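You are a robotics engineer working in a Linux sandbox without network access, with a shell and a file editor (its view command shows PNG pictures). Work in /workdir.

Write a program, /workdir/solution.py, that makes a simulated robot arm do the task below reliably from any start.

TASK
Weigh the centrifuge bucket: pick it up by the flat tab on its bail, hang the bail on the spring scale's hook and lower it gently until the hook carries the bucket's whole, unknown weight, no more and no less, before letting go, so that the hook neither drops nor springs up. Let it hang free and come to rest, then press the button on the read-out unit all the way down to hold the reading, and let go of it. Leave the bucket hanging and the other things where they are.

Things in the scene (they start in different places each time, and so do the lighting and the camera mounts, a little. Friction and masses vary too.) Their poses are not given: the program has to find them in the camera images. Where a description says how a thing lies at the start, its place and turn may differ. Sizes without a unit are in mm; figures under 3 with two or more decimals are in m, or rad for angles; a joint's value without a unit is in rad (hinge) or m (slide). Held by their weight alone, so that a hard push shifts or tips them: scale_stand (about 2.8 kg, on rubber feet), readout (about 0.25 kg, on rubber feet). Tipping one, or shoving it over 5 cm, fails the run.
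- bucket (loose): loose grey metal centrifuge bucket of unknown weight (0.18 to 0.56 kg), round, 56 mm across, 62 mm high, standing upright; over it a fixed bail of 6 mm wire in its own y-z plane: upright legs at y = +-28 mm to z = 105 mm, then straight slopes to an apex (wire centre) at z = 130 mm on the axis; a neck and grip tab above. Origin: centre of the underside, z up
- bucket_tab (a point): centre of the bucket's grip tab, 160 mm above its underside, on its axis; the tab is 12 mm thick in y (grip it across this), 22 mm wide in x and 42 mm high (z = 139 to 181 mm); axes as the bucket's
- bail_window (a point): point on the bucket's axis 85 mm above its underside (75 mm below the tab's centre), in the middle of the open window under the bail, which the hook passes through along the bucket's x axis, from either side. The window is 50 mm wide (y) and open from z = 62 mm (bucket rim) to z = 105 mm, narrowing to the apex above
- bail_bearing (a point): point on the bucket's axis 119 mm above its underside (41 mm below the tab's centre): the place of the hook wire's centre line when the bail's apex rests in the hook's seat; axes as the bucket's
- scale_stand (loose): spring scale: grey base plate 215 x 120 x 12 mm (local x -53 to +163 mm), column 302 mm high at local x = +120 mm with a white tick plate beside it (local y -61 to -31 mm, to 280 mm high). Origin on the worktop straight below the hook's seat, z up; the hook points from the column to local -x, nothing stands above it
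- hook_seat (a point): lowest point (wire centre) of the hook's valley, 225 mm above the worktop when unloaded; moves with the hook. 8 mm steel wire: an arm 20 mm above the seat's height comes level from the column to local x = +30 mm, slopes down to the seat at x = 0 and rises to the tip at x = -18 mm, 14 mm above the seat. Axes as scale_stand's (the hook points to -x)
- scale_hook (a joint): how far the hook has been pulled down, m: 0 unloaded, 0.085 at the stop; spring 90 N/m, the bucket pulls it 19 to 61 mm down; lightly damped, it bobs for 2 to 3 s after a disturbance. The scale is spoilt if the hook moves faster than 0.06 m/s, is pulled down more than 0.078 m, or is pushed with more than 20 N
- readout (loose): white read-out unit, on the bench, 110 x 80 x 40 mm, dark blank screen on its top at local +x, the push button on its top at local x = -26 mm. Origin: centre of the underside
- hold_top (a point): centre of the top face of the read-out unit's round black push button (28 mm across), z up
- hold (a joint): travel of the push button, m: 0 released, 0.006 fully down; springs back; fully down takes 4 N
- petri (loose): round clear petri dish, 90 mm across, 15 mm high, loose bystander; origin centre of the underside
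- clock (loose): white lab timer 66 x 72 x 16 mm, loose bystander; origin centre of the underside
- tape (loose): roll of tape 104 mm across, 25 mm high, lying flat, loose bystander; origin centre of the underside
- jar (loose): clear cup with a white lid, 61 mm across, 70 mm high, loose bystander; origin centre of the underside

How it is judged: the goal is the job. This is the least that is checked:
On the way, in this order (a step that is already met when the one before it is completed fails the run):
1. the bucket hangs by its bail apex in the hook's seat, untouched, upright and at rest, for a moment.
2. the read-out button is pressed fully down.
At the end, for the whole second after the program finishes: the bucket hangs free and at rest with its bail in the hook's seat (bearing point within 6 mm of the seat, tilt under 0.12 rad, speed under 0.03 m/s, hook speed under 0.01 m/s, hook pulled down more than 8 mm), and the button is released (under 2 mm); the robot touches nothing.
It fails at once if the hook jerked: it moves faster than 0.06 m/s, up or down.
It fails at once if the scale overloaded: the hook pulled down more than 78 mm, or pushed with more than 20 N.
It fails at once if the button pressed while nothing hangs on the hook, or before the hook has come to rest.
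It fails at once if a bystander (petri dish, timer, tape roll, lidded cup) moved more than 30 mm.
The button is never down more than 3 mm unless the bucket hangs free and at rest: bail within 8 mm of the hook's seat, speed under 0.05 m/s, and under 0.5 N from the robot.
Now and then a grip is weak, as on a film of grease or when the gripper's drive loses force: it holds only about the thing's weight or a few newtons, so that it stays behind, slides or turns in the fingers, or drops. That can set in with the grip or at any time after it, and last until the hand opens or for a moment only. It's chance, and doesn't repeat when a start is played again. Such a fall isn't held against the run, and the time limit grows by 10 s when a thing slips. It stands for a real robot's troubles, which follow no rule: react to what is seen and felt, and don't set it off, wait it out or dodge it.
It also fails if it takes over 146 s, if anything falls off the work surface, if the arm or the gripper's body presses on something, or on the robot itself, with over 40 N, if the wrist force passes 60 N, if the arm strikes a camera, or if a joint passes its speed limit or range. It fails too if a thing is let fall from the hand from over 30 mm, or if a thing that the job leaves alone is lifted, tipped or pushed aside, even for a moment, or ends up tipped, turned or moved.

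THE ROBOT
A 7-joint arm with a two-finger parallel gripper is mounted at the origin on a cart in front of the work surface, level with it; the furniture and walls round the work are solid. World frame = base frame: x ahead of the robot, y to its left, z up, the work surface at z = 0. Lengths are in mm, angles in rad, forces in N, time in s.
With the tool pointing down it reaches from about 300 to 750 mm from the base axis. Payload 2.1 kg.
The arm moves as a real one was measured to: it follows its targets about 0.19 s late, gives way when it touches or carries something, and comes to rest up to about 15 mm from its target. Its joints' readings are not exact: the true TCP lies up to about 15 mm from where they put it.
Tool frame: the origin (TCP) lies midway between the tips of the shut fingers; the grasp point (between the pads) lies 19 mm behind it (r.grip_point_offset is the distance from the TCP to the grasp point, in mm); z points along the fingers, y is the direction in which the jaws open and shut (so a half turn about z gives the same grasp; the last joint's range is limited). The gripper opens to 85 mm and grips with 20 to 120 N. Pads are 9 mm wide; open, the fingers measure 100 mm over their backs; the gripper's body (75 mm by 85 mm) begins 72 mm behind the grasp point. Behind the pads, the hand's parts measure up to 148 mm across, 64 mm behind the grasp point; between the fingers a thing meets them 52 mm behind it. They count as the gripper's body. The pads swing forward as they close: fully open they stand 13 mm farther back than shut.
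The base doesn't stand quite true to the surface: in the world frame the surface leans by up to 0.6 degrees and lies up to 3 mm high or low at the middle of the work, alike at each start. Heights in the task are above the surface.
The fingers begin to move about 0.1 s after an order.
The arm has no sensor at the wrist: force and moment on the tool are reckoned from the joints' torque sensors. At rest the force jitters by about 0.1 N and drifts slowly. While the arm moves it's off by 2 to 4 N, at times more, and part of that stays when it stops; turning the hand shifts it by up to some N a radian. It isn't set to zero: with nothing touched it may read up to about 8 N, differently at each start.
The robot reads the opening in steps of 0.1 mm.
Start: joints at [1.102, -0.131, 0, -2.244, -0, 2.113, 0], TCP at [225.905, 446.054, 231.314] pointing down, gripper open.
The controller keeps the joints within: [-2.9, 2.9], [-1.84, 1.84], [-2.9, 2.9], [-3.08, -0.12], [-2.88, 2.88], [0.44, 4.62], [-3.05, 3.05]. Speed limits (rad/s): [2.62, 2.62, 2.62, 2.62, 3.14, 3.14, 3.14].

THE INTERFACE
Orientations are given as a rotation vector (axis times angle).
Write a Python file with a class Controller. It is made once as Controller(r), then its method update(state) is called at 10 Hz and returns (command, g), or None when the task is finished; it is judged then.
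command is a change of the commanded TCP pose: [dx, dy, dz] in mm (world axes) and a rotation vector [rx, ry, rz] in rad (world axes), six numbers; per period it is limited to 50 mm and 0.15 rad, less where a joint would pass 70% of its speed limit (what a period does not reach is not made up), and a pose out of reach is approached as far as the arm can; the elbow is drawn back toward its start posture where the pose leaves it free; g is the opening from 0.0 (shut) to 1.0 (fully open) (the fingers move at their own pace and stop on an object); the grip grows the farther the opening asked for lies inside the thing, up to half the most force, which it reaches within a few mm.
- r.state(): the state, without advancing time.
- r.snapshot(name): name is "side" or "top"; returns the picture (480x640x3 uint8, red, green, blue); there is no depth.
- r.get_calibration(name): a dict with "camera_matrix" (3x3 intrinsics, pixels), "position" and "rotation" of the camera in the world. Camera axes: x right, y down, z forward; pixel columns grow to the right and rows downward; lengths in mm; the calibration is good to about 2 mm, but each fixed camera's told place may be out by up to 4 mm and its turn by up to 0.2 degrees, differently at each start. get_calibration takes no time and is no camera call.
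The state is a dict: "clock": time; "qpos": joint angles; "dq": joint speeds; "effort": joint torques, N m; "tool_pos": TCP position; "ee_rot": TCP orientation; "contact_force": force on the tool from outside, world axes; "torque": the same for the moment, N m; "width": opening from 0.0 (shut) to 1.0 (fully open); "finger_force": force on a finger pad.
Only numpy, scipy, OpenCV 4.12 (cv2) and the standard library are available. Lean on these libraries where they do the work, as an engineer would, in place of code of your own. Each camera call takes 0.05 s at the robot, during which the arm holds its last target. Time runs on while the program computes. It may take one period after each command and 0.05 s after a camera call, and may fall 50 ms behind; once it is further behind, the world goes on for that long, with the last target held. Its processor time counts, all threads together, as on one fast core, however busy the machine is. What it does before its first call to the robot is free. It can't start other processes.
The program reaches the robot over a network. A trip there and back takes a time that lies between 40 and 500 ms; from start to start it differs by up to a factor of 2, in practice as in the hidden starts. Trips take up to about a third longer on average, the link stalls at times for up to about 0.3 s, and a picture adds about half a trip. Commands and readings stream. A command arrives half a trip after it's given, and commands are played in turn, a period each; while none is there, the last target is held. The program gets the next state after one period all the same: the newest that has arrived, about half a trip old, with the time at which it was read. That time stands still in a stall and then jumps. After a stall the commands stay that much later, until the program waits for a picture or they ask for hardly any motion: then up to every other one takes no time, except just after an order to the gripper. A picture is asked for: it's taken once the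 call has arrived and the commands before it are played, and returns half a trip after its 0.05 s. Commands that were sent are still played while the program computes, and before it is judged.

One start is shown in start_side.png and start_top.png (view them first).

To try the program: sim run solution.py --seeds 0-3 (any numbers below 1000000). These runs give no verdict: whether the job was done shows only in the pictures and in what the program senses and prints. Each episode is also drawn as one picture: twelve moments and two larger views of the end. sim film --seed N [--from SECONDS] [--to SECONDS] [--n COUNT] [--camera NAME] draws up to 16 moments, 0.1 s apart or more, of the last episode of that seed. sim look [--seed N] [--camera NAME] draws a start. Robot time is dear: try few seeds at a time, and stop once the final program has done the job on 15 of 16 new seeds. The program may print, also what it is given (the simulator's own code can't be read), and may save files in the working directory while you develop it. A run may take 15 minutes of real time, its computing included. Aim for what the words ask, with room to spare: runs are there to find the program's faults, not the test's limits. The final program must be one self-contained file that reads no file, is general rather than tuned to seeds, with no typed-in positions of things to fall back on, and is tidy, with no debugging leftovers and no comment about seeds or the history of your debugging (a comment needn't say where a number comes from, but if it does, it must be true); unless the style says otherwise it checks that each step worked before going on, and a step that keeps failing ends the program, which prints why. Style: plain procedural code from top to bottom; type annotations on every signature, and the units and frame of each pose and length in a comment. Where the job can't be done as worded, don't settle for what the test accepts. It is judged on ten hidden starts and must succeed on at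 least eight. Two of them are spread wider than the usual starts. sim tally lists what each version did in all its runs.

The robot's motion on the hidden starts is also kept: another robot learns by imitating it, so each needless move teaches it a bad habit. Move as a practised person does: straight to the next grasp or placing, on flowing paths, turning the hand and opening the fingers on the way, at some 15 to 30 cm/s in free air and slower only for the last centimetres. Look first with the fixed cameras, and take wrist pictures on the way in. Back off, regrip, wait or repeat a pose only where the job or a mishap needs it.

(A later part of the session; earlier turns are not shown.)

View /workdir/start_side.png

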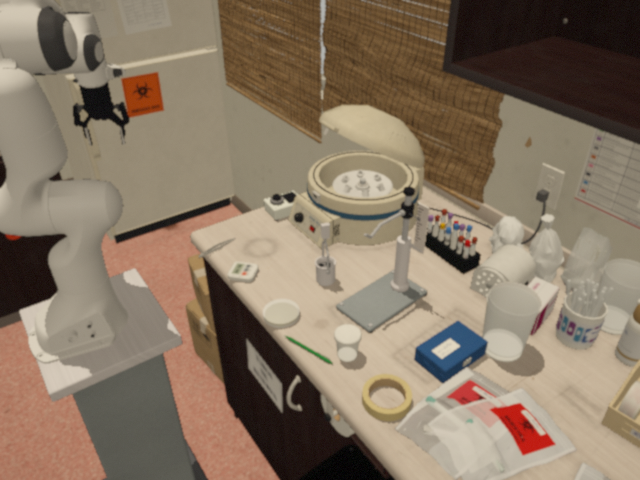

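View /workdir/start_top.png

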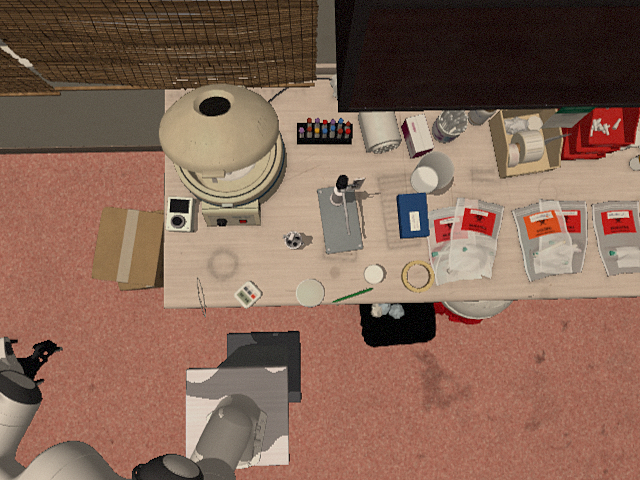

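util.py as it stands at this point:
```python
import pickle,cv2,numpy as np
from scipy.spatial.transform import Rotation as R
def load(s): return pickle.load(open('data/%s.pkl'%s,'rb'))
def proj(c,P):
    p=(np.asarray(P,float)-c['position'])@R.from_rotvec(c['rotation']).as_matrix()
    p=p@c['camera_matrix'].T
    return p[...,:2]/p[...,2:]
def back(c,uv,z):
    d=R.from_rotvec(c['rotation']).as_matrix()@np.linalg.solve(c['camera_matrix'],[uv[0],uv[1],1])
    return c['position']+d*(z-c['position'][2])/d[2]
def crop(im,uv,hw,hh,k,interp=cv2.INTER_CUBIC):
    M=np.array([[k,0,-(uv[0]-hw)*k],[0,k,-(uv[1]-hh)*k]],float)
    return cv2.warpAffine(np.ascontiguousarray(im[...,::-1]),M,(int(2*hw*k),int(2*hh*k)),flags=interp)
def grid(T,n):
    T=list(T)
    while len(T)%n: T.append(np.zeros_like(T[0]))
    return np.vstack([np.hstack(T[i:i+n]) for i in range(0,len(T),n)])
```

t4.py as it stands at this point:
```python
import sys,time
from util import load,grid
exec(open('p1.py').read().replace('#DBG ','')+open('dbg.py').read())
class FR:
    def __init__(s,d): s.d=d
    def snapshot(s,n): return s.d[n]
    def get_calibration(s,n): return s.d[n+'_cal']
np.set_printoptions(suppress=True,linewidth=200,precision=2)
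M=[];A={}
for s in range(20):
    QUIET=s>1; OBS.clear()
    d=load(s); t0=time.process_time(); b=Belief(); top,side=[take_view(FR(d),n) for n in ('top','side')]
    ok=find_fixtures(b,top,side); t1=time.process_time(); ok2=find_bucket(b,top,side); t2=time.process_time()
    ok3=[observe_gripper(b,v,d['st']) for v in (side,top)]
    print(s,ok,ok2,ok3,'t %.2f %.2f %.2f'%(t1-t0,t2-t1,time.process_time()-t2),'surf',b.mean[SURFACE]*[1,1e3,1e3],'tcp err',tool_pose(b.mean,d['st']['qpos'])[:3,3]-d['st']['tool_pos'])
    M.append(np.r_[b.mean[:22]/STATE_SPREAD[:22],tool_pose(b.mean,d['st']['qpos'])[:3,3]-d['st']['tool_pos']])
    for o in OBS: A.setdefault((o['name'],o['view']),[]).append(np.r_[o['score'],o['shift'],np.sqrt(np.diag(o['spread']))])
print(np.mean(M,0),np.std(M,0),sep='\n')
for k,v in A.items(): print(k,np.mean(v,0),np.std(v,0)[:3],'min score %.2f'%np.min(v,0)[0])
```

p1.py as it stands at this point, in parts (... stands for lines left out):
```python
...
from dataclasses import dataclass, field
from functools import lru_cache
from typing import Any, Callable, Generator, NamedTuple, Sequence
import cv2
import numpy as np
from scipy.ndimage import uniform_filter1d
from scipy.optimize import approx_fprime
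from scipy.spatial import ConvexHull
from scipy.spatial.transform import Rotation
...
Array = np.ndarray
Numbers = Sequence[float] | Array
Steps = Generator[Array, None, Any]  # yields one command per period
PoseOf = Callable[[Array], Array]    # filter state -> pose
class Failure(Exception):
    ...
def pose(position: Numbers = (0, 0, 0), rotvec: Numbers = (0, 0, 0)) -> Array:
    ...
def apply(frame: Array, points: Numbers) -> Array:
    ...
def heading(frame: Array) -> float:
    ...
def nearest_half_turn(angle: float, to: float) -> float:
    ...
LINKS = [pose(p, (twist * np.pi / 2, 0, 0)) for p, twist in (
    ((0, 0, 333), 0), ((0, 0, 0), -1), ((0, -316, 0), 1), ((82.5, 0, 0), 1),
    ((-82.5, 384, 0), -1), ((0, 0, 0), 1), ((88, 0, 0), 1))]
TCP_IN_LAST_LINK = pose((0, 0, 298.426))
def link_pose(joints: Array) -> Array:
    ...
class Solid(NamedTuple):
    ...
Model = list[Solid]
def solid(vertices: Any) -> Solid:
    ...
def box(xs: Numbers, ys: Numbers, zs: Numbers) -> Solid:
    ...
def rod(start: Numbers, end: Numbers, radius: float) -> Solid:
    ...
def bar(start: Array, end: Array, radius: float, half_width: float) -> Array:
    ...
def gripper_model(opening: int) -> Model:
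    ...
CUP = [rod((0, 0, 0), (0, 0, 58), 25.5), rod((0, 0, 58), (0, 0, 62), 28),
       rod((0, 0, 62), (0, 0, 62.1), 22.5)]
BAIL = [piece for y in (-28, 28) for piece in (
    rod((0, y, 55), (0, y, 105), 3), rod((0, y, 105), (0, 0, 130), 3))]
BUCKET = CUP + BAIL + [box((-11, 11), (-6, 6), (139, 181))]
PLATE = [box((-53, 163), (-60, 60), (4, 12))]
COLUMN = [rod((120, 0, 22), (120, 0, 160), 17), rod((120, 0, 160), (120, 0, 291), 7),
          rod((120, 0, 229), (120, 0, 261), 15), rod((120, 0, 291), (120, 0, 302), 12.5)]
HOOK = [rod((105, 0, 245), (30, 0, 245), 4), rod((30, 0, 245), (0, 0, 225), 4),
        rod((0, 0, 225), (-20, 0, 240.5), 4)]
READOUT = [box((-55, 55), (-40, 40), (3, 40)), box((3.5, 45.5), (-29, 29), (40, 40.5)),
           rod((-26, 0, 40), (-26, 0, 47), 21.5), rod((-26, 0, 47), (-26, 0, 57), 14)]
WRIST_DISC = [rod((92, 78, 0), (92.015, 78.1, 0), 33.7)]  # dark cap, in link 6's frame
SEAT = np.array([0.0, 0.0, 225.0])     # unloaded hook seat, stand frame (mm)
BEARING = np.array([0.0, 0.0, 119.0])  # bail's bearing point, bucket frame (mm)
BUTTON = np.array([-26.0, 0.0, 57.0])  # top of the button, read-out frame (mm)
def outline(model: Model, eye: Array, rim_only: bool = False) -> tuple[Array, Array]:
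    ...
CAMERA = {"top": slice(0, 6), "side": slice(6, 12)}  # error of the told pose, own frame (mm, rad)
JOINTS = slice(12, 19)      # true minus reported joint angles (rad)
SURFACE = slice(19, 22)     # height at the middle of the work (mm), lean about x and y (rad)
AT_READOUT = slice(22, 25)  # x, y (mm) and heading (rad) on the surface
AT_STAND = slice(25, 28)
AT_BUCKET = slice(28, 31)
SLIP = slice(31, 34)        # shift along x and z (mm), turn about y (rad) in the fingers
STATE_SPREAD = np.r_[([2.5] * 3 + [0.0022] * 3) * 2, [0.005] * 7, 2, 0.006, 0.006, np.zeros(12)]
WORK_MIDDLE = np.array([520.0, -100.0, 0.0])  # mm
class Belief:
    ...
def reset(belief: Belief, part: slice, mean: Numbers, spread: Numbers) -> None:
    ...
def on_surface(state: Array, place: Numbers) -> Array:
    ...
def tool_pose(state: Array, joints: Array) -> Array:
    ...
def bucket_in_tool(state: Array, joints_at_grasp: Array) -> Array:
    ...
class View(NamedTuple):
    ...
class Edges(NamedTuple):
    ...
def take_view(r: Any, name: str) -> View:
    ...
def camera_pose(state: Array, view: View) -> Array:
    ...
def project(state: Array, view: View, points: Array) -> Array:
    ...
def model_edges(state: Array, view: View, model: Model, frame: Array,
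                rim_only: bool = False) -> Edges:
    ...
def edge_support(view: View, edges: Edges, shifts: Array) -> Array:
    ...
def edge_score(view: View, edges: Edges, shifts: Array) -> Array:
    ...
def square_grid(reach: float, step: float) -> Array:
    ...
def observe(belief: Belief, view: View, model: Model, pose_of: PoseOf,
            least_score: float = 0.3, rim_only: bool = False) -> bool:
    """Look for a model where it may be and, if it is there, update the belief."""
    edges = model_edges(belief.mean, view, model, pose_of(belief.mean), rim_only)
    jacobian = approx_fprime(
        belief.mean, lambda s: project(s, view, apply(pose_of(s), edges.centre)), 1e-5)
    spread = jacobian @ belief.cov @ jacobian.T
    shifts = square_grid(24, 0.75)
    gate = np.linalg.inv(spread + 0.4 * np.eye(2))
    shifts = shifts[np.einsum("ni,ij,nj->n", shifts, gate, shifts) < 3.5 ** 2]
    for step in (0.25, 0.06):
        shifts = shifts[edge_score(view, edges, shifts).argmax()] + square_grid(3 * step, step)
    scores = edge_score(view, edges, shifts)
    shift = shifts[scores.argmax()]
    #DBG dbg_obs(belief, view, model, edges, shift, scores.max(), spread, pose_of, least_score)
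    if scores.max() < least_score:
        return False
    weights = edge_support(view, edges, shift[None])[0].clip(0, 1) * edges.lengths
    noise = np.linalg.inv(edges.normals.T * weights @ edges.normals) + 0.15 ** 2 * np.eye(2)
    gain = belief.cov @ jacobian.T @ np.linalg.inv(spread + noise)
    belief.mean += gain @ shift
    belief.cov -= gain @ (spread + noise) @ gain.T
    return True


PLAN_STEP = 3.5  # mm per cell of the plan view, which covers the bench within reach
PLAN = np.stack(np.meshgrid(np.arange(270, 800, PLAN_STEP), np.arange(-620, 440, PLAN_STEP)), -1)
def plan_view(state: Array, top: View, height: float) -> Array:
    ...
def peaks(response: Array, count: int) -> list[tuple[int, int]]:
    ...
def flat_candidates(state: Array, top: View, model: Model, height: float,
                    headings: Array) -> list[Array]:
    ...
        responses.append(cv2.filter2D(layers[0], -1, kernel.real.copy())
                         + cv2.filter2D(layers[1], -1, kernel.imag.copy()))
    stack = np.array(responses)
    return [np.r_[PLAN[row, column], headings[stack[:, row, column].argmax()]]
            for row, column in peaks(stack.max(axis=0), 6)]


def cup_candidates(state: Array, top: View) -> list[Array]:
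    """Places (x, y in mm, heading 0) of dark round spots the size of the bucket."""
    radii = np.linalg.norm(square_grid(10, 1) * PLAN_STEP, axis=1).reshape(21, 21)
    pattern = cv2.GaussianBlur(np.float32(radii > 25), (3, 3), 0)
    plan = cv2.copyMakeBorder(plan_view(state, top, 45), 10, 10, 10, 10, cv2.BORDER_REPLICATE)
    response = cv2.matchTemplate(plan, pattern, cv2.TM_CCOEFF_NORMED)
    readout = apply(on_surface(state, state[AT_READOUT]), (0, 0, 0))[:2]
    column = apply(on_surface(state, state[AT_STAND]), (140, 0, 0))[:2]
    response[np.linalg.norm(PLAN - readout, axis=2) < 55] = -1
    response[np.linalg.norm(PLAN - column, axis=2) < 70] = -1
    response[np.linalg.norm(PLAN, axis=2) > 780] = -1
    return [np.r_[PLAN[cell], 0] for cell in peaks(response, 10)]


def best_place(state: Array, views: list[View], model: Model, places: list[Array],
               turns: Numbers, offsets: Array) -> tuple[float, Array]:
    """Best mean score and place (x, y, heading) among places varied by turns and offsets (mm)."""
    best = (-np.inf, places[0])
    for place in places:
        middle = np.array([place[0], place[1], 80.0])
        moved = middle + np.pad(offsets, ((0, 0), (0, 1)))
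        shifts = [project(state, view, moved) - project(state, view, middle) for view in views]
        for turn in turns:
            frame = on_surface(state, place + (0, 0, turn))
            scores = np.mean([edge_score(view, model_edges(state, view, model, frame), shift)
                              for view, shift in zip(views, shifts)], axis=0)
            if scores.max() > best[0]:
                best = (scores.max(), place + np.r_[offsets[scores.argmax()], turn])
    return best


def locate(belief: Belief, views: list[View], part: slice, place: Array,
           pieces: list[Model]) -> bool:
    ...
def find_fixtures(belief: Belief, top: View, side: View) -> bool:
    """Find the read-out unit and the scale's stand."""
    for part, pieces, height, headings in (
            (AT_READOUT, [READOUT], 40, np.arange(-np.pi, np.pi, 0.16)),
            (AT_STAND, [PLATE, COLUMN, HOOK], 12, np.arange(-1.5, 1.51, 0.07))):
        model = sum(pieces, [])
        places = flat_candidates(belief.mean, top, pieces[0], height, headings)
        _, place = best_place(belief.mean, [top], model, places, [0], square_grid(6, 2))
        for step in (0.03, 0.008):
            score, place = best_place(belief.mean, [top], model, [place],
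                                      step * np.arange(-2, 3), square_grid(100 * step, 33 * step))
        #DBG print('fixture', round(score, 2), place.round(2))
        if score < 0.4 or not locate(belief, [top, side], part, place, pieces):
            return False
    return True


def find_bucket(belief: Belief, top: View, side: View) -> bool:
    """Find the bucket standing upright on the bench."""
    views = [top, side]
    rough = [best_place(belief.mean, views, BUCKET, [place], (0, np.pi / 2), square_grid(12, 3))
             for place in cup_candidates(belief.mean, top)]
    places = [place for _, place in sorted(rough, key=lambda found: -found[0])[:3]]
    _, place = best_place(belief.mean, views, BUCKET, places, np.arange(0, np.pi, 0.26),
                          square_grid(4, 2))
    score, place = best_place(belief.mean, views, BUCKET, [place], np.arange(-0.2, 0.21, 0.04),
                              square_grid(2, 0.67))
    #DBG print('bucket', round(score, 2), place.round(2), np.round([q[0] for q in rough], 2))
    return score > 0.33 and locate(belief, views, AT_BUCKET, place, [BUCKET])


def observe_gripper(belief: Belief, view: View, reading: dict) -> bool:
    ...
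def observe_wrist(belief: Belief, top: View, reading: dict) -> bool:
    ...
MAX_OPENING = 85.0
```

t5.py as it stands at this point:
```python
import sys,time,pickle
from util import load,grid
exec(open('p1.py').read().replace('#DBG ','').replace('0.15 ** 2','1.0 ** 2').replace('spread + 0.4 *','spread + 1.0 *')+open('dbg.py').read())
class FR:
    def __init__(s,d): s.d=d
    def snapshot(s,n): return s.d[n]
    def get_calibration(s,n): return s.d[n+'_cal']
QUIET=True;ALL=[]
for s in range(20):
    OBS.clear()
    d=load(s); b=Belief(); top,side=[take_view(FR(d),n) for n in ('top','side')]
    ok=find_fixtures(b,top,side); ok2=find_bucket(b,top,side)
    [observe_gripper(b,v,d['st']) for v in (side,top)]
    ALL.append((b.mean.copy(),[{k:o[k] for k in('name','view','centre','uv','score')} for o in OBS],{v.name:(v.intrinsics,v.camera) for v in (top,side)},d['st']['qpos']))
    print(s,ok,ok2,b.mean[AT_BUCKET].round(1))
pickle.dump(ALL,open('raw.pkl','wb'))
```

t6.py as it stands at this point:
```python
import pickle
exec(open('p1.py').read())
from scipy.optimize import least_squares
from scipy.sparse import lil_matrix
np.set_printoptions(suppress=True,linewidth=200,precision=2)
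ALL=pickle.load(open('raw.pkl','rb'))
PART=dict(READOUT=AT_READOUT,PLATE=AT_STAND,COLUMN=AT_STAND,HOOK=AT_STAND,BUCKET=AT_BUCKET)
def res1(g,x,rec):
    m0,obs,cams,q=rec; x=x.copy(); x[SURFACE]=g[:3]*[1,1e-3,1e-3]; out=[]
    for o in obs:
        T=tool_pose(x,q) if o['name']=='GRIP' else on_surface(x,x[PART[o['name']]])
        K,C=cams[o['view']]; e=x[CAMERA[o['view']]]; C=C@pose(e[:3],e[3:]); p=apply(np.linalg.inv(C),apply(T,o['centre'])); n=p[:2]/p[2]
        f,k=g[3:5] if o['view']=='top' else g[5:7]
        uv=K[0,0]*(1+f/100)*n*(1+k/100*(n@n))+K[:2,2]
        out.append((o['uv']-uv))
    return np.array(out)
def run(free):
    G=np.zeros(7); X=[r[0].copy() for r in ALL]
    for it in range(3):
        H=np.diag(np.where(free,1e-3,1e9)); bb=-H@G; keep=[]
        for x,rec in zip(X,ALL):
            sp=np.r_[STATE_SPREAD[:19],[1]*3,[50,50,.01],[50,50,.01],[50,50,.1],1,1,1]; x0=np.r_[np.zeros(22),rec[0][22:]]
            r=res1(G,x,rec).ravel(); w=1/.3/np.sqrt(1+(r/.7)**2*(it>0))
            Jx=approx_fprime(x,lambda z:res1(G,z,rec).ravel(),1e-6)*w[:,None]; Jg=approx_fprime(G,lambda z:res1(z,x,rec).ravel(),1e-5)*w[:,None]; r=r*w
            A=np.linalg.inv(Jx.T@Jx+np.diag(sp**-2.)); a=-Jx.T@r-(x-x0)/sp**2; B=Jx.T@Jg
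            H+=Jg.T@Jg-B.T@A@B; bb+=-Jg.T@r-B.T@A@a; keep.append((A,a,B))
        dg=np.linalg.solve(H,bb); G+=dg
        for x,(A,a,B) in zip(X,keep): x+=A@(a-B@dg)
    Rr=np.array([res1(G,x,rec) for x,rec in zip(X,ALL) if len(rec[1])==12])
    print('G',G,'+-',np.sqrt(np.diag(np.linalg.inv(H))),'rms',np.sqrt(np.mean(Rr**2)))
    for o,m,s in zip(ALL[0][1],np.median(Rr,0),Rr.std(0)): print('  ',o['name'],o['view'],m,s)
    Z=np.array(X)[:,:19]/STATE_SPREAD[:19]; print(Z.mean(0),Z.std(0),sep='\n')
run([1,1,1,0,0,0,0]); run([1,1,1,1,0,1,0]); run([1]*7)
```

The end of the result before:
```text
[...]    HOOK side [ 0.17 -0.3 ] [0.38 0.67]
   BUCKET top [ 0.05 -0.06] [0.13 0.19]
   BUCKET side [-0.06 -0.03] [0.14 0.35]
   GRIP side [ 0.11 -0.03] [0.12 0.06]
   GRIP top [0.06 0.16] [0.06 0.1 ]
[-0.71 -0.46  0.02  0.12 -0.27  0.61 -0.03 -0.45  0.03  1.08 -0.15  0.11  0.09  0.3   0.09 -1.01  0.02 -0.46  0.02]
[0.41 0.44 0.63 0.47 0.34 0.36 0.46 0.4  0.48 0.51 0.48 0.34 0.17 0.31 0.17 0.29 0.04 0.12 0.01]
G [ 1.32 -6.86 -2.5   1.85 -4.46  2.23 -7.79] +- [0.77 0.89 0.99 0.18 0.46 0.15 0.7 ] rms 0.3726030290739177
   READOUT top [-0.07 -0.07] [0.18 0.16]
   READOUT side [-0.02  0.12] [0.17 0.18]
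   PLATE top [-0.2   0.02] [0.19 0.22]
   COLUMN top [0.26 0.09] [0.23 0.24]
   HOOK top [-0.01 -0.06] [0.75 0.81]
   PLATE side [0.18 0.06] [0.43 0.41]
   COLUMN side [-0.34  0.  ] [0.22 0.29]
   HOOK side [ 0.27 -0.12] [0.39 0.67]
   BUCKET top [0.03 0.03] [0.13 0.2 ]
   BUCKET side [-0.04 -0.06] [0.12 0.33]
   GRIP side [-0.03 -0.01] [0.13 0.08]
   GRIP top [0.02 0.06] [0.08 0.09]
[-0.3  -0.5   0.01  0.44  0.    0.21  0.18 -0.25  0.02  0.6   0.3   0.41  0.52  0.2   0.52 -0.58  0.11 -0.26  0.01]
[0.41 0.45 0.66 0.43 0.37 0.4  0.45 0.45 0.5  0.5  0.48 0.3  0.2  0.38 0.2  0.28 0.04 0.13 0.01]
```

```bash
cd /workdir; cat > t7.py <<'E'
from util import *
from scipy.optimize import least_squares
from scipy.ndimage import map_coordinates, gaussian_filter
# long straight edges: find with LSD-free approach: chain Canny edgels near a seed line
def edgels(g,a,b,w=14):
    a,b=np.array(a,float),np.array(b,float); L=np.linalg.norm(b-a); d=(b-a)/L; n=np.array([-d[1],d[0]]); t=np.arange(0,L,1.); s=np.arange(-w,w,.1)
    P=a+t[:,None,None]*d+s[None,:,None]*n
    I=map_coordinates(g,[P[...,1],P[...,0]],order=3,mode='nearest'); G=np.abs(np.gradient(gaussian_filter(I,(1.5,3)),axis=1))
    best=max(((G[np.arange(len(t)),np.clip(np.linspace(i,j,len(t)).astype(int),0,len(s)-1)].clip(0,np.percentile(G,97)).sum(),i,j) for i in range(0,len(s),4) for j in range(0,len(s),4)))
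    c=np.linspace(best[1],best[2],len(t)).astype(int); k=np.array([max(0,q-18)+G[i,max(0,q-18):q+18].argmax() for i,q in enumerate(c)])
    return P[np.arange(len(t)),k]
ref={n:pickle.load(open('data/1.pkl','rb'))[n+'_cal'] for n in ('top','side')}
LINES={'side':[((198,250,0),(400,470,0)),((440,50,560),(625,107,560))],'top':[((185,299,0),(620,290,0)),((350,97,560),(625,97,560))]}
ref['top']=load(2)['top_cal']
for n in LINES:
  for A,B in LINES[n]:
    ks=[]
    for s in range(20):
        d=load(s); c=d[n+'_cal']; a,b=[proj(c,back(ref[n],q[:2],q[2])) for q in (A,B)]
        E=edgels(d[n].astype(float).mean(2),a,b); E=E[(E>3).all(1)&(E<[636,476]).all(1)]; K=c['camera_matrix']; x=(E-K[:2,2])/K[0,0]
        def r(p):
            u=x*(1-p[2]*(x*x).sum(1,keepdims=True)); return (u@[np.cos(p[0]),np.sin(p[0])]-p[1])*K[0,0]
        dd=b-a; th=np.arctan2(dd[0],-dd[1]); f=least_squares(r,[th,np.median(x@[np.cos(th),np.sin(th)]),0],loss='cauchy',f_scale=.3); ks.append((f.x[2],np.median(abs(f.fun))))
    print(n,A,np.round(np.array(ks)[:,0]*100,1),np.median(ks,0).round(3))
E
python3 t7.py
```

```text
side (198, 250, 0) [ 1.2  1.3  0.5 -0.8 -1.   0.5  2.3  0.7 -0.1 -0.5  1.8 -0.5 -0.2  0.2
  0.3  0.6  1.4  2.3  1.6  0.5] [0.005 0.081]
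side (440, 50, 560) [33.6 10.6  1.6  9.4 18.3  5.3 -1.4  6.3 13.2 43.   8.  -3.2 19.2 13.4
 29.  40.4  9.8 17.7  5.7  4. ] [0.102 0.18 ]
top (185, 299, 0) [ -8.6  -4.4  -3.1 -10.   -4.4  -3.7  -6.1  -6.   -4.8  -0.1  -7.3   1.1
  -7.7  -9.5  -4.9  -4.6  -2.   -9.8  -9.3  -5.6] [-0.052  0.391]
top (350, 97, 560) [ 0.4  1.1  0.6  2.   1.4  1.2  1.   2.3 -1.1  0.6  1.4 -1.3  1.2  1.9
  0.1  1.3 -4.3  1.   1.3 -0.4] [0.01  0.178]
```

```bash
cd /workdir; cat > t8.py <<'E'
from util import *
from scipy.optimize import least_squares
from scipy.sparse import lil_matrix
import sys
n=sys.argv[1]; D=[load(s) for s in range(20)]
def prep(im):
    g=np.log(im.astype(np.float32).mean(2)+20); g=cv2.GaussianBlur(g,(0,0),.8); g=g-cv2.GaussianBlur(g,(0,0),5); g/=np.sqrt(cv2.GaussianBlur(g*g,(0,0),8))+.02; return (128+45*g).clip(0,255).astype(np.uint8)
I=[prep(d[n]) for d in D]; C=[d[n+'_cal'] for d in D]; K=C[0]['camera_matrix']
p0=cv2.goodFeaturesToTrack(I[1],500,.05,12,blockSize=7)[:,0]; X0=np.array([back(C[1],p,0) if n=='top' else C[1]['position']+1800*(lambda d:d/np.linalg.norm(d))(R.from_rotvec(C[1]['rotation']).apply(np.linalg.solve(K,[*p,1]))) for p in p0])
obs=[]
for s in range(20):
    g=proj(C[s],X0).astype(np.float32); H,_=cv2.findHomography(p0,g); W=cv2.warpPerspective(I[1],H,(640,480)); a=cv2.perspectiveTransform(p0[None],H)[0]
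    p,ok,e=cv2.calcOpticalFlowPyrLK(W,I[s],a,None,winSize=(15,15),maxLevel=2)
    obs+=[(s,j,*p[j]) for j in range(len(p)) if ok[j] and e[j]<11 and 10<p[j,0]<630 and 10<p[j,1]<470]
O=np.array(obs); cnt=np.bincount(O[:,1].astype(int),minlength=len(p0)); O=O[cnt[O[:,1].astype(int)]>=10]; si,ji=O[:,0].astype(int),O[:,1].astype(int); print(n,len(O),len(set(ji)))
pos=np.array([c['position'] for c in C]); Rm=R.from_rotvec([c['rotation'] for c in C]); N=len(p0)
def res(z,k,f=0):
    e=z[:120].reshape(20,6); X=X0+z[120:].reshape(-1,3)*10
    p=(Rm*R.from_rotvec(e[:,3:]*.002))[si].inv().apply(X[ji]-(pos+e[:,:3]*2.3)[si]); x=p[:,:2]/p[:,2:]
    r=(K[0,0]*(1+f)*x*(1+k*(x*x).sum(1,keepdims=True))+K[:2,2]-O[:,2:])/.15
    return np.r_[(np.sign(r)*np.sqrt(2*np.log1p(r*r/2))).ravel(),z[:120],z[120:]/100]
S=lil_matrix((2*len(O)+120+3*N,120+3*N),dtype=int)
for i,(s,j) in enumerate(zip(si,ji)): S[2*i:2*i+2,6*s:6*s+6]=1; S[2*i:2*i+2,120+3*j:123+3*j]=1
for i in range(120+3*N): S[2*len(O)+i,i]=1
z=np.zeros(120+3*N)
def solve(z,k,f=0):
    from scipy.optimize._numdiff import approx_derivative
    from scipy.sparse.linalg import spsolve
    for it in range(12):
        def raw(z):
            e=z[:120].reshape(20,6); X=X0+z[120:].reshape(-1,3)*10
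            p=(Rm*R.from_rotvec(e[:,3:]*.002))[si].inv().apply(X[ji]-(pos+e[:,:3]*2.3)[si]); x=p[:,:2]/p[:,2:]
            return np.r_[((K[0,0]*(1+f)*x*(1+k*(x*x).sum(1,keepdims=True))+K[:2,2]-O[:,2:])/.15).ravel(),z[:120],z[120:]/100]
        r=raw(z); J=approx_derivative(raw,z,method='2-point',sparsity=S); w=np.ones(len(r)); w[:2*len(O)]=1/(1+r[:2*len(O)]**2/(2 if it>2 else 200))
        JW=J.multiply(w[:,None]).tocsr(); z=z-spsolve((J.T@JW).tocsc(),JW.T@r)
    return z,(res(z,k,f)**2).sum()
for k in (.02,0,-.02,-.04,-.06,-.08,-.1):
    z,c=solve(z,k); print(n,k,round(c,1),z[:120].reshape(20,6).std(0).round(2))
E
export OMP_NUM_THREADS=1; python3 t8.py top > a.log & python3 t8.py side; wait; cat a.log
```

```text
side 5246 294
side 0.02 12100.2 [0.54 0.8  0.7  0.81 0.94 0.74]
side 0 11997.2 [0.55 0.8  0.69 0.81 0.96 0.75]
side -0.02 12123.3 [0.57 0.8  0.68 0.81 0.98 0.75]
side -0.04 12488.2 [0.59 0.81 0.68 0.81 1.01 0.76]
side -0.06 13065.0 [0.61 0.81 0.67 0.81 1.04 0.76]
side -0.08 13772.0 [0.62 0.81 0.68 0.81 1.07 0.77]
side -0.1 14579.2 [0.64 0.82 0.69 0.8  1.09 0.78]
top 4737 257
top 0.02 2938.9 [0.94 0.73 1.21 0.74 0.73 0.85]
top 0 2822.0 [0.9  0.72 1.19 0.79 0.77 0.85]
top -0.02 2968.2 [0.86 0.73 1.17 0.86 0.83 0.85]
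top -0.04 3390.3 [0.83 0.77 1.16 0.96 0.93 0.85]
top -0.06 4031.6 [0.82 0.84 1.18 1.1  1.06 0.86]
top -0.08 4842.3 [0.82 0.94 1.21 1.26 1.22 0.87]
top -0.1 5786.1 [0.86 1.08 1.25 1.46 1.41 0.87]
```

```bash
cd /workdir; cat > show.py <<'E'
import cv2,numpy as np
def show(o,hw,hh,k,extra=None):
    uv=o['px']; c=(uv.min(0)+uv.max(0))/2
    M=np.array([[k,0,-(c[0]-hw)*k],[0,k,-(c[1]-hh)*k]],float)
    im=cv2.warpAffine(o['grey']**2-10,M,(int(2*hw*k),int(2*hh*k)),flags=cv2.INTER_CUBIC); im=cv2.cvtColor(cv2.normalize(im,None,0,255,cv2.NORM_MINMAX).astype(np.uint8),cv2.COLOR_GRAY2BGR)
    for p in (uv-c+[hw,hh])*k: cv2.circle(im,(int(p[0]),int(p[1])),1,(0,0,255),-1)
    cv2.putText(im,'%s %.2f %s'%(o['name'],o['score'],extra or ''),(3,14),0,.45,(0,255,255))
    return im
E
cat > t9.py <<'E'
from util import load,grid
from show import show
exec(open('p1.py').read().replace('#DBG ','').replace('0.15 ** 2','1.0 ** 2').replace('spread + 0.4 *','spread + 1.0 *')+open('dbg.py').read())
class FR:
    def __init__(s,d): s.d=d
    def snapshot(s,n): return s.d[n]
    def get_calibration(s,n): return s.d[n+'_cal']
QUIET=True;T=[]
for s in range(12):
    OBS.clear()
    d=load(s); b=Belief(); top,side=[take_view(FR(d),n) for n in ('top','side')]
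    ok=find_fixtures(b,top,side)
    T.append(np.vstack([show(o,22,26 if o['view']=='top' else 20,7,str(s)) for o in OBS if o['name']=='HOOK']))
    if s==2:
        print(cup_candidates(b.mean,top)); cv2.imwrite('z2.png',cv2.resize(d['top'][200:280,140:240,::-1],None,fx=8,fy=8,interpolation=cv2.INTER_NEAREST))
cv2.imwrite('z.png',grid(T,6))
E
python3 t9.py | grep -v fixt
```

View /workdir/z.png

View /workdir/z2.png

```text
[array([620. ,  41.5,   0. ]), array([ 438., -312.,    0.]), array([532.5, 143. ,   0. ]), array([620., -39.,   0.]), array([ 326. , -406.5,    0. ]), array([ 564., -536.,    0.]), array([427.5, 234. ,   0. ]), array([693.5, -95. ,   0. ]), array([333.,  94.,   0.]), array([ 448.5, -490.5,    0. ])]
```

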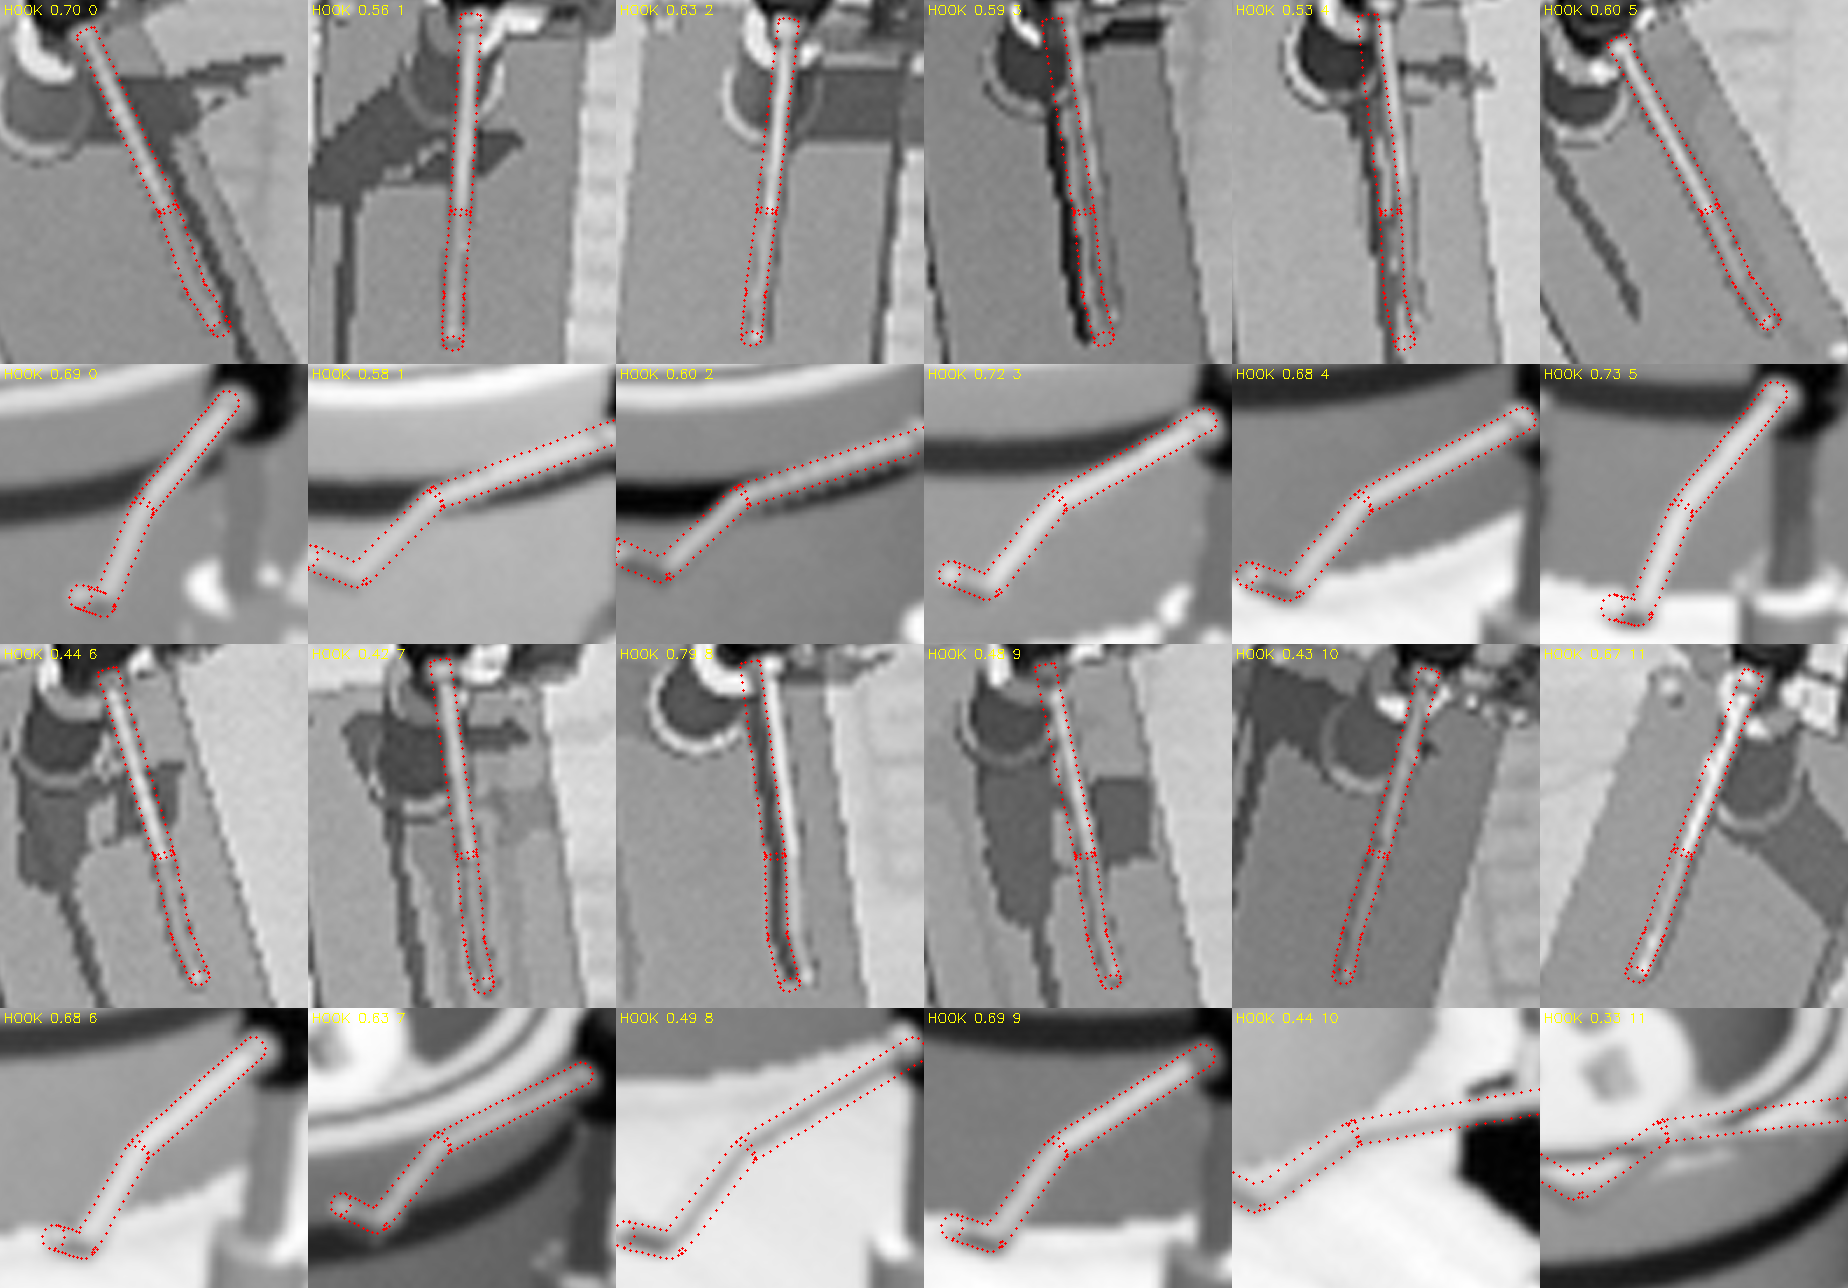

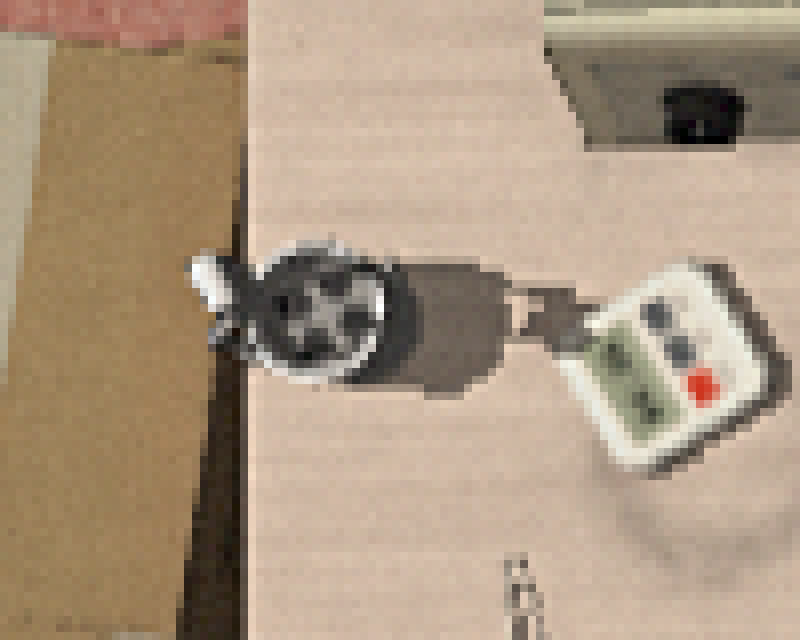

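```bash
cd /workdir; cat > t10.py <<'E'
from util import load,grid
import pickle
exec(open('p1.py').read())
class FR:
    def __init__(s,d): s.d=d
    def snapshot(s,n): return s.d[n]
    def get_calibration(s,n): return s.d[n+'_cal']
ALL=pickle.load(open('raw.pkl','rb')); R={}
for s in range(20):
    x=ALL[s][0]; t=x[AT_BUCKET][:2] if s!=2 else np.array([538,178]); top=take_view(FR(load(s)),'top')
    rad=np.linalg.norm(square_grid(10,1)*PLAN_STEP,axis=1).reshape(21,21); plan=plan_view(x,top,62)
    ring=np.exp(-((rad-25.5)/2.5)**2)
    for name,pat in dict(a=ring/ring.sum()-(rad<21)/(rad<21).sum(),b=ring/ring.sum()-.5*(rad<21)/(rad<21).sum()-.5*(abs(rad-31)<2)/(abs(rad-31)<2).sum()).items():
      for mode in ('raw','ncc','hp'):
        pat=np.float32(pat)
        if mode=='raw': r=cv2.filter2D(plan,-1,pat)
        elif mode=='hp': r=cv2.filter2D(np.tanh((plan-cv2.GaussianBlur(plan,(0,0),2))/.7),-1,pat)
        else: r=cv2.matchTemplate(cv2.copyMakeBorder(plan,10,10,10,10,cv2.BORDER_REPLICATE),pat,cv2.TM_CCOEFF_NORMED)
        r[np.linalg.norm(PLAN,axis=2)>780]=-1
        c=peaks(r,40); dd=[np.linalg.norm(PLAN[q]-t) for q in c]; k=[i for i,d in enumerate(dd) if d<7]
        R.setdefault(name+mode,[]).append(k[0] if k else 99)
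for k,v in R.items(): print(k,v)
E
python3 t10.py
```

```text
araw [6, 8, 99, 6, 6, 11, 9, 99, 7, 8, 4, 4, 99, 8, 9, 99, 6, 10, 7, 9]
ancc [3, 7, 99, 7, 4, 6, 7, 99, 4, 8, 3, 2, 99, 8, 7, 99, 8, 11, 3, 7]
ahp [4, 30, 99, 5, 4, 99, 23, 99, 6, 7, 5, 5, 99, 6, 5, 99, 5, 18, 5, 13]
braw [4, 4, 99, 2, 2, 7, 9, 99, 4, 5, 4, 4, 99, 99, 4, 99, 4, 5, 4, 99]
bncc [4, 4, 99, 3, 2, 3, 24, 99, 1, 1, 2, 1, 99, 99, 2, 99, 5, 10, 1, 99]
bhp [2, 5, 99, 2, 1, 2, 13, 99, 3, 3, 2, 2, 99, 8, 2, 99, 2, 8, 2, 99]
```

```bash
cd /workdir; python3 - <<'E'
s=open('p1.py').read()
a=s.index('def cup_candidates'); b=s.index('def best_place')
s=s[:a]+'''def ground_shifts(state: Array, view: View, place: Array, offsets: Array) -> Array:
    """How far a thing at x, y moves in the picture (pixels) for level offsets (mm)."""
    middle = np.array([place[0], place[1], 60.0])
    moved = middle + np.pad(offsets, ((0, 0), (0, 1)))
    return project(state, view, moved) - project(state, view, middle)


def cup_candidates(state: Array, views: list[View]) -> list[Array]:
    """Likely places (x, y in mm, heading 0) of the bucket's round cup."""
    response = np.zeros(PLAN.shape[:2], np.float32)
    size = 38
    for row, column in np.ndindex(-(-PLAN.shape[0] // size), -(-PLAN.shape[1] // size)):
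        tile = np.s_[row * size:(row + 1) * size, column * size:(column + 1) * size]
        cells = PLAN[tile].reshape(-1, 2)
        place = np.r_[cells.mean(axis=0), 0]
        for view in views:
            edges = model_edges(state, view, CUP, on_surface(state, place))
            sparse = Edges(*(part[::4] for part in edges[:3]), edges.centre)
            scores = edge_score(view, sparse, ground_shifts(state, view, place, cells - place[:2]))
            response[tile] += np.sqrt(scores.clip(0)).reshape(response[tile].shape)
    button = apply(on_surface(state, state[AT_READOUT]), BUTTON)
    response[np.linalg.norm(PLAN - button[:2], axis=2) < 50] = 0
    response[np.linalg.norm(PLAN, axis=2) > 780] = 0
    return [np.r_[PLAN[cell], 0] for cell in peaks(response, 8)]


'''+s[b:]
s=s.replace('''        middle = np.array([place[0], place[1], 80.0])
        moved = middle + np.pad(offsets, ((0, 0), (0, 1)))
        shifts = [project(state, view, moved) - project(state, view, middle) for view in views]
''','''        shifts = [ground_shifts(state, view, place, offsets) for view in views]
''')
s=s.replace('''(0, np.pi / 2), square_grid(12, 3))
             for place in cup_candidates(belief.mean, top)]''','''(0, np.pi / 2), square_grid(4, 2))
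             for place in cup_candidates(belief.mean, views)]''')
s=s.replace("[PLATE, COLUMN, HOOK]","[PLATE, COLUMN]").replace("square_grid(4, 2))\n    score","square_grid(2, 2))\n    score")
open('p1.py','w').write(s)
E
export OMP_NUM_THREADS=1; python3 t4.py | grep -v -e fixture -e obs | cut -c1-130
sed -i 's/len(rec\[1\])==12/len(rec[1])==10/; s/^run(.*/run([1,1,1,0,0,0,0]); run([1,1,1,1,0,1,0])/' t6.py; python3 t5.py >/dev/null; python3 t6.py
```

```text
bucket 0.4 [494.51 131.34   2.64] [0.35 0.32 0.37 0.3  0.29 0.2  0.25 0.2 ]
0 True True [True, True] t 0.55 0.52 0.03 surf [ 0.88 -8.12  1.66] tcp err [-1.2  -2.38 -1.4 ]
bucket 0.51 [538.68 161.18   0.34] [0.35 0.46 0.3  0.24 0.32 0.21 0.19 0.27]
1 True True [True, True] t 0.57 0.48 0.02 surf [ 0.99 -6.99  4.13] tcp err [-3.89 -1.12 -1.12]
bucket 0.48 [538.18 184.35   0.74] [0.41 0.35 0.33 0.35 0.31 0.26 0.26 0.24]
2 True True [True, True] t 0.55 0.46 0.02 surf [0.92 0.45 0.02] tcp err [-1.24 -1.13 -0.86]
bucket 0.51 [555.01 154.17   2.16] [0.39 0.43 0.31 0.3  0.23 0.27 0.25 0.25]
3 True True [True, True] t 0.56 0.45 0.02 surf [ 1.   -3.2  -0.91] tcp err [-2.7  -3.93 -3.08]
bucket 0.58 [443.34 182.84   1.61] [0.55 0.33 0.28 0.28 0.29 0.27 0.23 0.31]
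4 True True [True, True] t 0.56 0.49 0.02 surf [ -1.96 -12.13   4.31] tcp err [-5.06 -0.26 -1.42]
bucket 0.5 [ 569.68 -137.82    2.35] [0.43 0.33 0.3  0.24 0.2  0.24 0.22 0.26]
5 True True [True, True] t 0.55 0.45 0.02 surf [ 0.86 -8.61  1.23] tcp err [-3.73 -3.04 -2.54]
bucket 0.46 [ 516.35 -112.82    2.16] [0.39 0.33 0.29 0.22 0.27 0.28 0.25 0.19]
6 True True [True, True] t 0.53 0.49 0.02 surf [-0.67 -7.98 -1.04] tcp err [-1.77 -2.62 -0.41]
bucket 0.65 [471.01 -32.82   4.55] [0.6  0.38 0.34 0.27 0.3  0.25 0.25 0.23]
7 True True [True, True] t 0.55 0.49 0.02 surf [ 1.76 -6.02 -0.69] tcp err [-4.3  -1.71 -2.09]
bucket 0.52 [531.85 -10.48   3.91] [0.44 0.36 0.28 0.3  0.2  0.28 0.26 0.24]
8 True True [True, True] t 0.57 0.46 0.02 surf [ 0.85 -9.23 -0.86] tcp err [-3.21 -3.65 -2.87]
bucket 0.53 [527.51 -10.32   1.83] [0.49 0.37 0.33 0.33 0.22 0.24 0.26 0.24]
9 True True [True, True] t 0.56 0.46 0.02 surf [ 1.16 -4.08  3.58] tcp err [-0.62 -2.12 -1.05]
bucket 0.45 [610.84 148.51   0.4 ] [0.35 0.4  0.31 0.19 0.28 0.26 0.2  0.16]
10 True True [True, True] t 0.57 0.51 0.02 surf [ 2.83 -7.71 -5.07] tcp err [-2.79 -2.51 -1.23]
bucket 0.55 [531.01 -27.66   4.39] [0.48 0.3  0.3  0.19 0.23 0.3  0.25 0.21]
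11 True True [True, True] t 0.60 0.49 0.02 surf [ 3.15 -6.57  3.99] tcp err [-6.27 -3.21 -3.46]
bucket 0.59 [498.01  23.01   1.75] [0.53 0.36 0.32 0.3  0.22 0.19 0.18 0.23]
12 True True [True, True] t 0.57 0.47 0.02 surf [  0.7  -12.34   2.17] tcp err [-4.17 -1.22 -2.36]
bucket 0.53 [ 521.35 -215.98    1.91] [0.38 0.46 0.27 0.27 0.22 0.26 0.19 0.28]
13 True True [True, True] t 0.56 0.47 0.02 surf [ 0.06 -7.91 -3.11] tcp err [-3.2  -0.94 -0.03]
bucket 0.5 [443.85 -18.82   1.87] [0.35 0.29 0.44 0.26 0.3  0.18 0.21 0.2 ]
14 True True [True, True] t 0.57 0.48 0.02 surf [ 1.62 -9.58  1.3 ] tcp err [-6.1  -0.79 -1.46]
bucket 0.54 [ 457.01 -156.66    3.95] [0.39 0.31 0.28 0.24 0.29 0.2  0.18 0.26]
15 True True [True, True] t 0.56 0.51 0.02 surf [ 1.66 -9.28  4.01] tcp err [-3.7  -1.69 -1.11]
bucket 0.59 [534.67  82.18   2.69] [0.45 0.34 0.3  0.21 0.23 0.22 0.25 0.28]
16 True True [True, True] t 0.59 0.50 0.02 surf [ 0.46 -6.89 -0.23] tcp err [-4.2  -3.31 -3.29]
bucket 0.48 [ 530.34 -131.33    4.03] [0.36 0.34 0.35 0.26 0.28 0.19 0.27 0.26]
17 True True [True, True] t 0.60 0.51 0.02 surf [  0.56 -11.48  -3.53] tcp err [-6.33 -1.21 -2.63]
bucket 0.56 [502.35 -14.49   4.51] [0.41 0.52 0.24 0.32 0.22 0.27 0.27 0.21]
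18 True True [True, True] t 0.57 0.52 0.02 surf [ 0.06 -6.74 -0.52] tcp err [-3.41 -0.69 -1.06]
bucket 0.52 [ 509.17 -176.33    4.01] [0.39 0.37 0.29 0.27 0.21 0.29 0.25 0.25]
19 True True [True, True] t 0.58 0.49 0.02 surf [  0.69 -10.75  -7.1 ] tcp err [-4.13 -1.74 -1.54]
[-0.68 -0.2  -0.47 -0.08  0.6   0.82  0.02  0.16  2.12  0.79  0.15  0.81  0.45 -0.48  0.45 -1.14  0.13 -0.79  0.04  0.44 -1.29  0.
[0.48 0.4  0.49 0.35 0.4  0.6  0.48 0.38 0.86 0.54 0.56 0.38 0.31 0.22 0.31 0.35 0.08 0.21 0.01 0.54 0.5  0.52 1.58 1.04 0.95]
('READOUT', 'top') [ 0.92 -0.    0.    1.85  1.83] [0.05 0.05 0.02] min score 0.85
('READOUT', 'side') [ 0.72 -0.25  0.9   1.84  1.74] [0.07 1.51 1.21] min score 0.57
('PLATE', 'top') [0.77 0.13 0.18 1.51 1.49] [0.05 0.46 0.19] min score 0.69
('COLUMN', 'top') [ 0.72 -0.09 -0.56  0.61  0.45] [0.06 0.59 0.36] min score 0.63
('PLATE', 'side') [ 0.67  0.99 -0.3   0.52  0.6 ] [0.07 0.71 0.6 ] min score 0.53
('COLUMN', 'side') [ 0.59 -0.64 -1.68  0.34  0.3 ] [0.05 0.59 0.81] min score 0.47
('BUCKET', 'top') [0.59 0.02 0.12 1.51 1.5 ] [0.07 0.28 0.32] min score 0.47
('BUCKET', 'side') [ 0.48  0.03 -0.25  0.34  0.3 ] [0.08 0.61 0.7 ] min score 0.33
('GRIP', 'side') [ 0.77 -1.05  0.9   1.61  1.57] [0.02 1.02 0.55] min score 0.72
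('GRIP', 'top') [0.53 2.5  1.36 0.98 0.64] [0.03 0.83 0.98] min score 0.49
G [ -0.51 -10.67   3.03  -0.    -0.     0.     0.  ] +- [0.63 1.01 1.35 0.   0.   0.   0.  ] rms 0.3587826055658505
   READOUT top [-0.07 -0.12] [0.17 0.14]
   READOUT side [-0.06  0.24] [0.12 0.2 ]
   PLATE top [-0.51  0.15] [0.33 0.22]
   COLUMN top [ 0.23 -0.08] [0.18 0.14]
   PLATE side [0.09 0.7 ] [0.28 0.52]
   COLUMN side [-0.04 -0.61] [0.15 0.38]
   BUCKET top [0.02 0.02] [0.15 0.18]
   BUCKET side [ 0.01 -0.15] [0.18 0.31]
   GRIP side [-0.04 -0.03] [0.14 0.06]
   GRIP top [0.09 0.04] [0.06 0.11]
[-0.23 -0.4  -0.53  0.34  0.03  0.3   0.15 -0.19  0.89  0.36  0.44  0.46  0.48  0.14  0.48 -0.88  0.13 -0.44  0.02]
[0.34 0.44 0.5  0.42 0.31 0.36 0.36 0.31 0.43 0.51 0.48 0.33 0.18 0.29 0.18 0.24 0.05 0.1  0.01]
G [ 2.19 -9.32 -1.33  0.5  -0.    1.07 -0.  ] +- [0.72 1.06 1.43 0.14 0.   0.12 0.  ] rms 0.28454973058885163
   READOUT top [-0.03 -0.12] [0.15 0.14]
   READOUT side [-0.1  0.2] [0.13 0.18]
   PLATE top [-0.39  0.14] [0.34 0.2 ]
   COLUMN top [ 0.27 -0.13] [0.2  0.16]
   PLATE side [0.09 0.45] [0.27 0.41]
   COLUMN side [-0.13 -0.34] [0.15 0.28]
   BUCKET top [ 0.03 -0.05] [0.15 0.19]
   BUCKET side [-0.02 -0.1 ] [0.18 0.31]
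   GRIP side [0.11 0.  ] [0.16 0.06]
   GRIP top [0.06 0.15] [0.06 0.12]
[-0.69 -0.36  0.03  0.17 -0.34  0.68  0.04 -0.5   0.02  0.99 -0.19  0.13  0.09  0.34  0.09 -1.02  0.02 -0.45  0.02]
[0.34 0.43 0.49 0.41 0.32 0.37 0.36 0.33 0.43 0.5  0.48 0.33 0.19 0.29 0.18 0.24 0.05 0.11 0.01]
```

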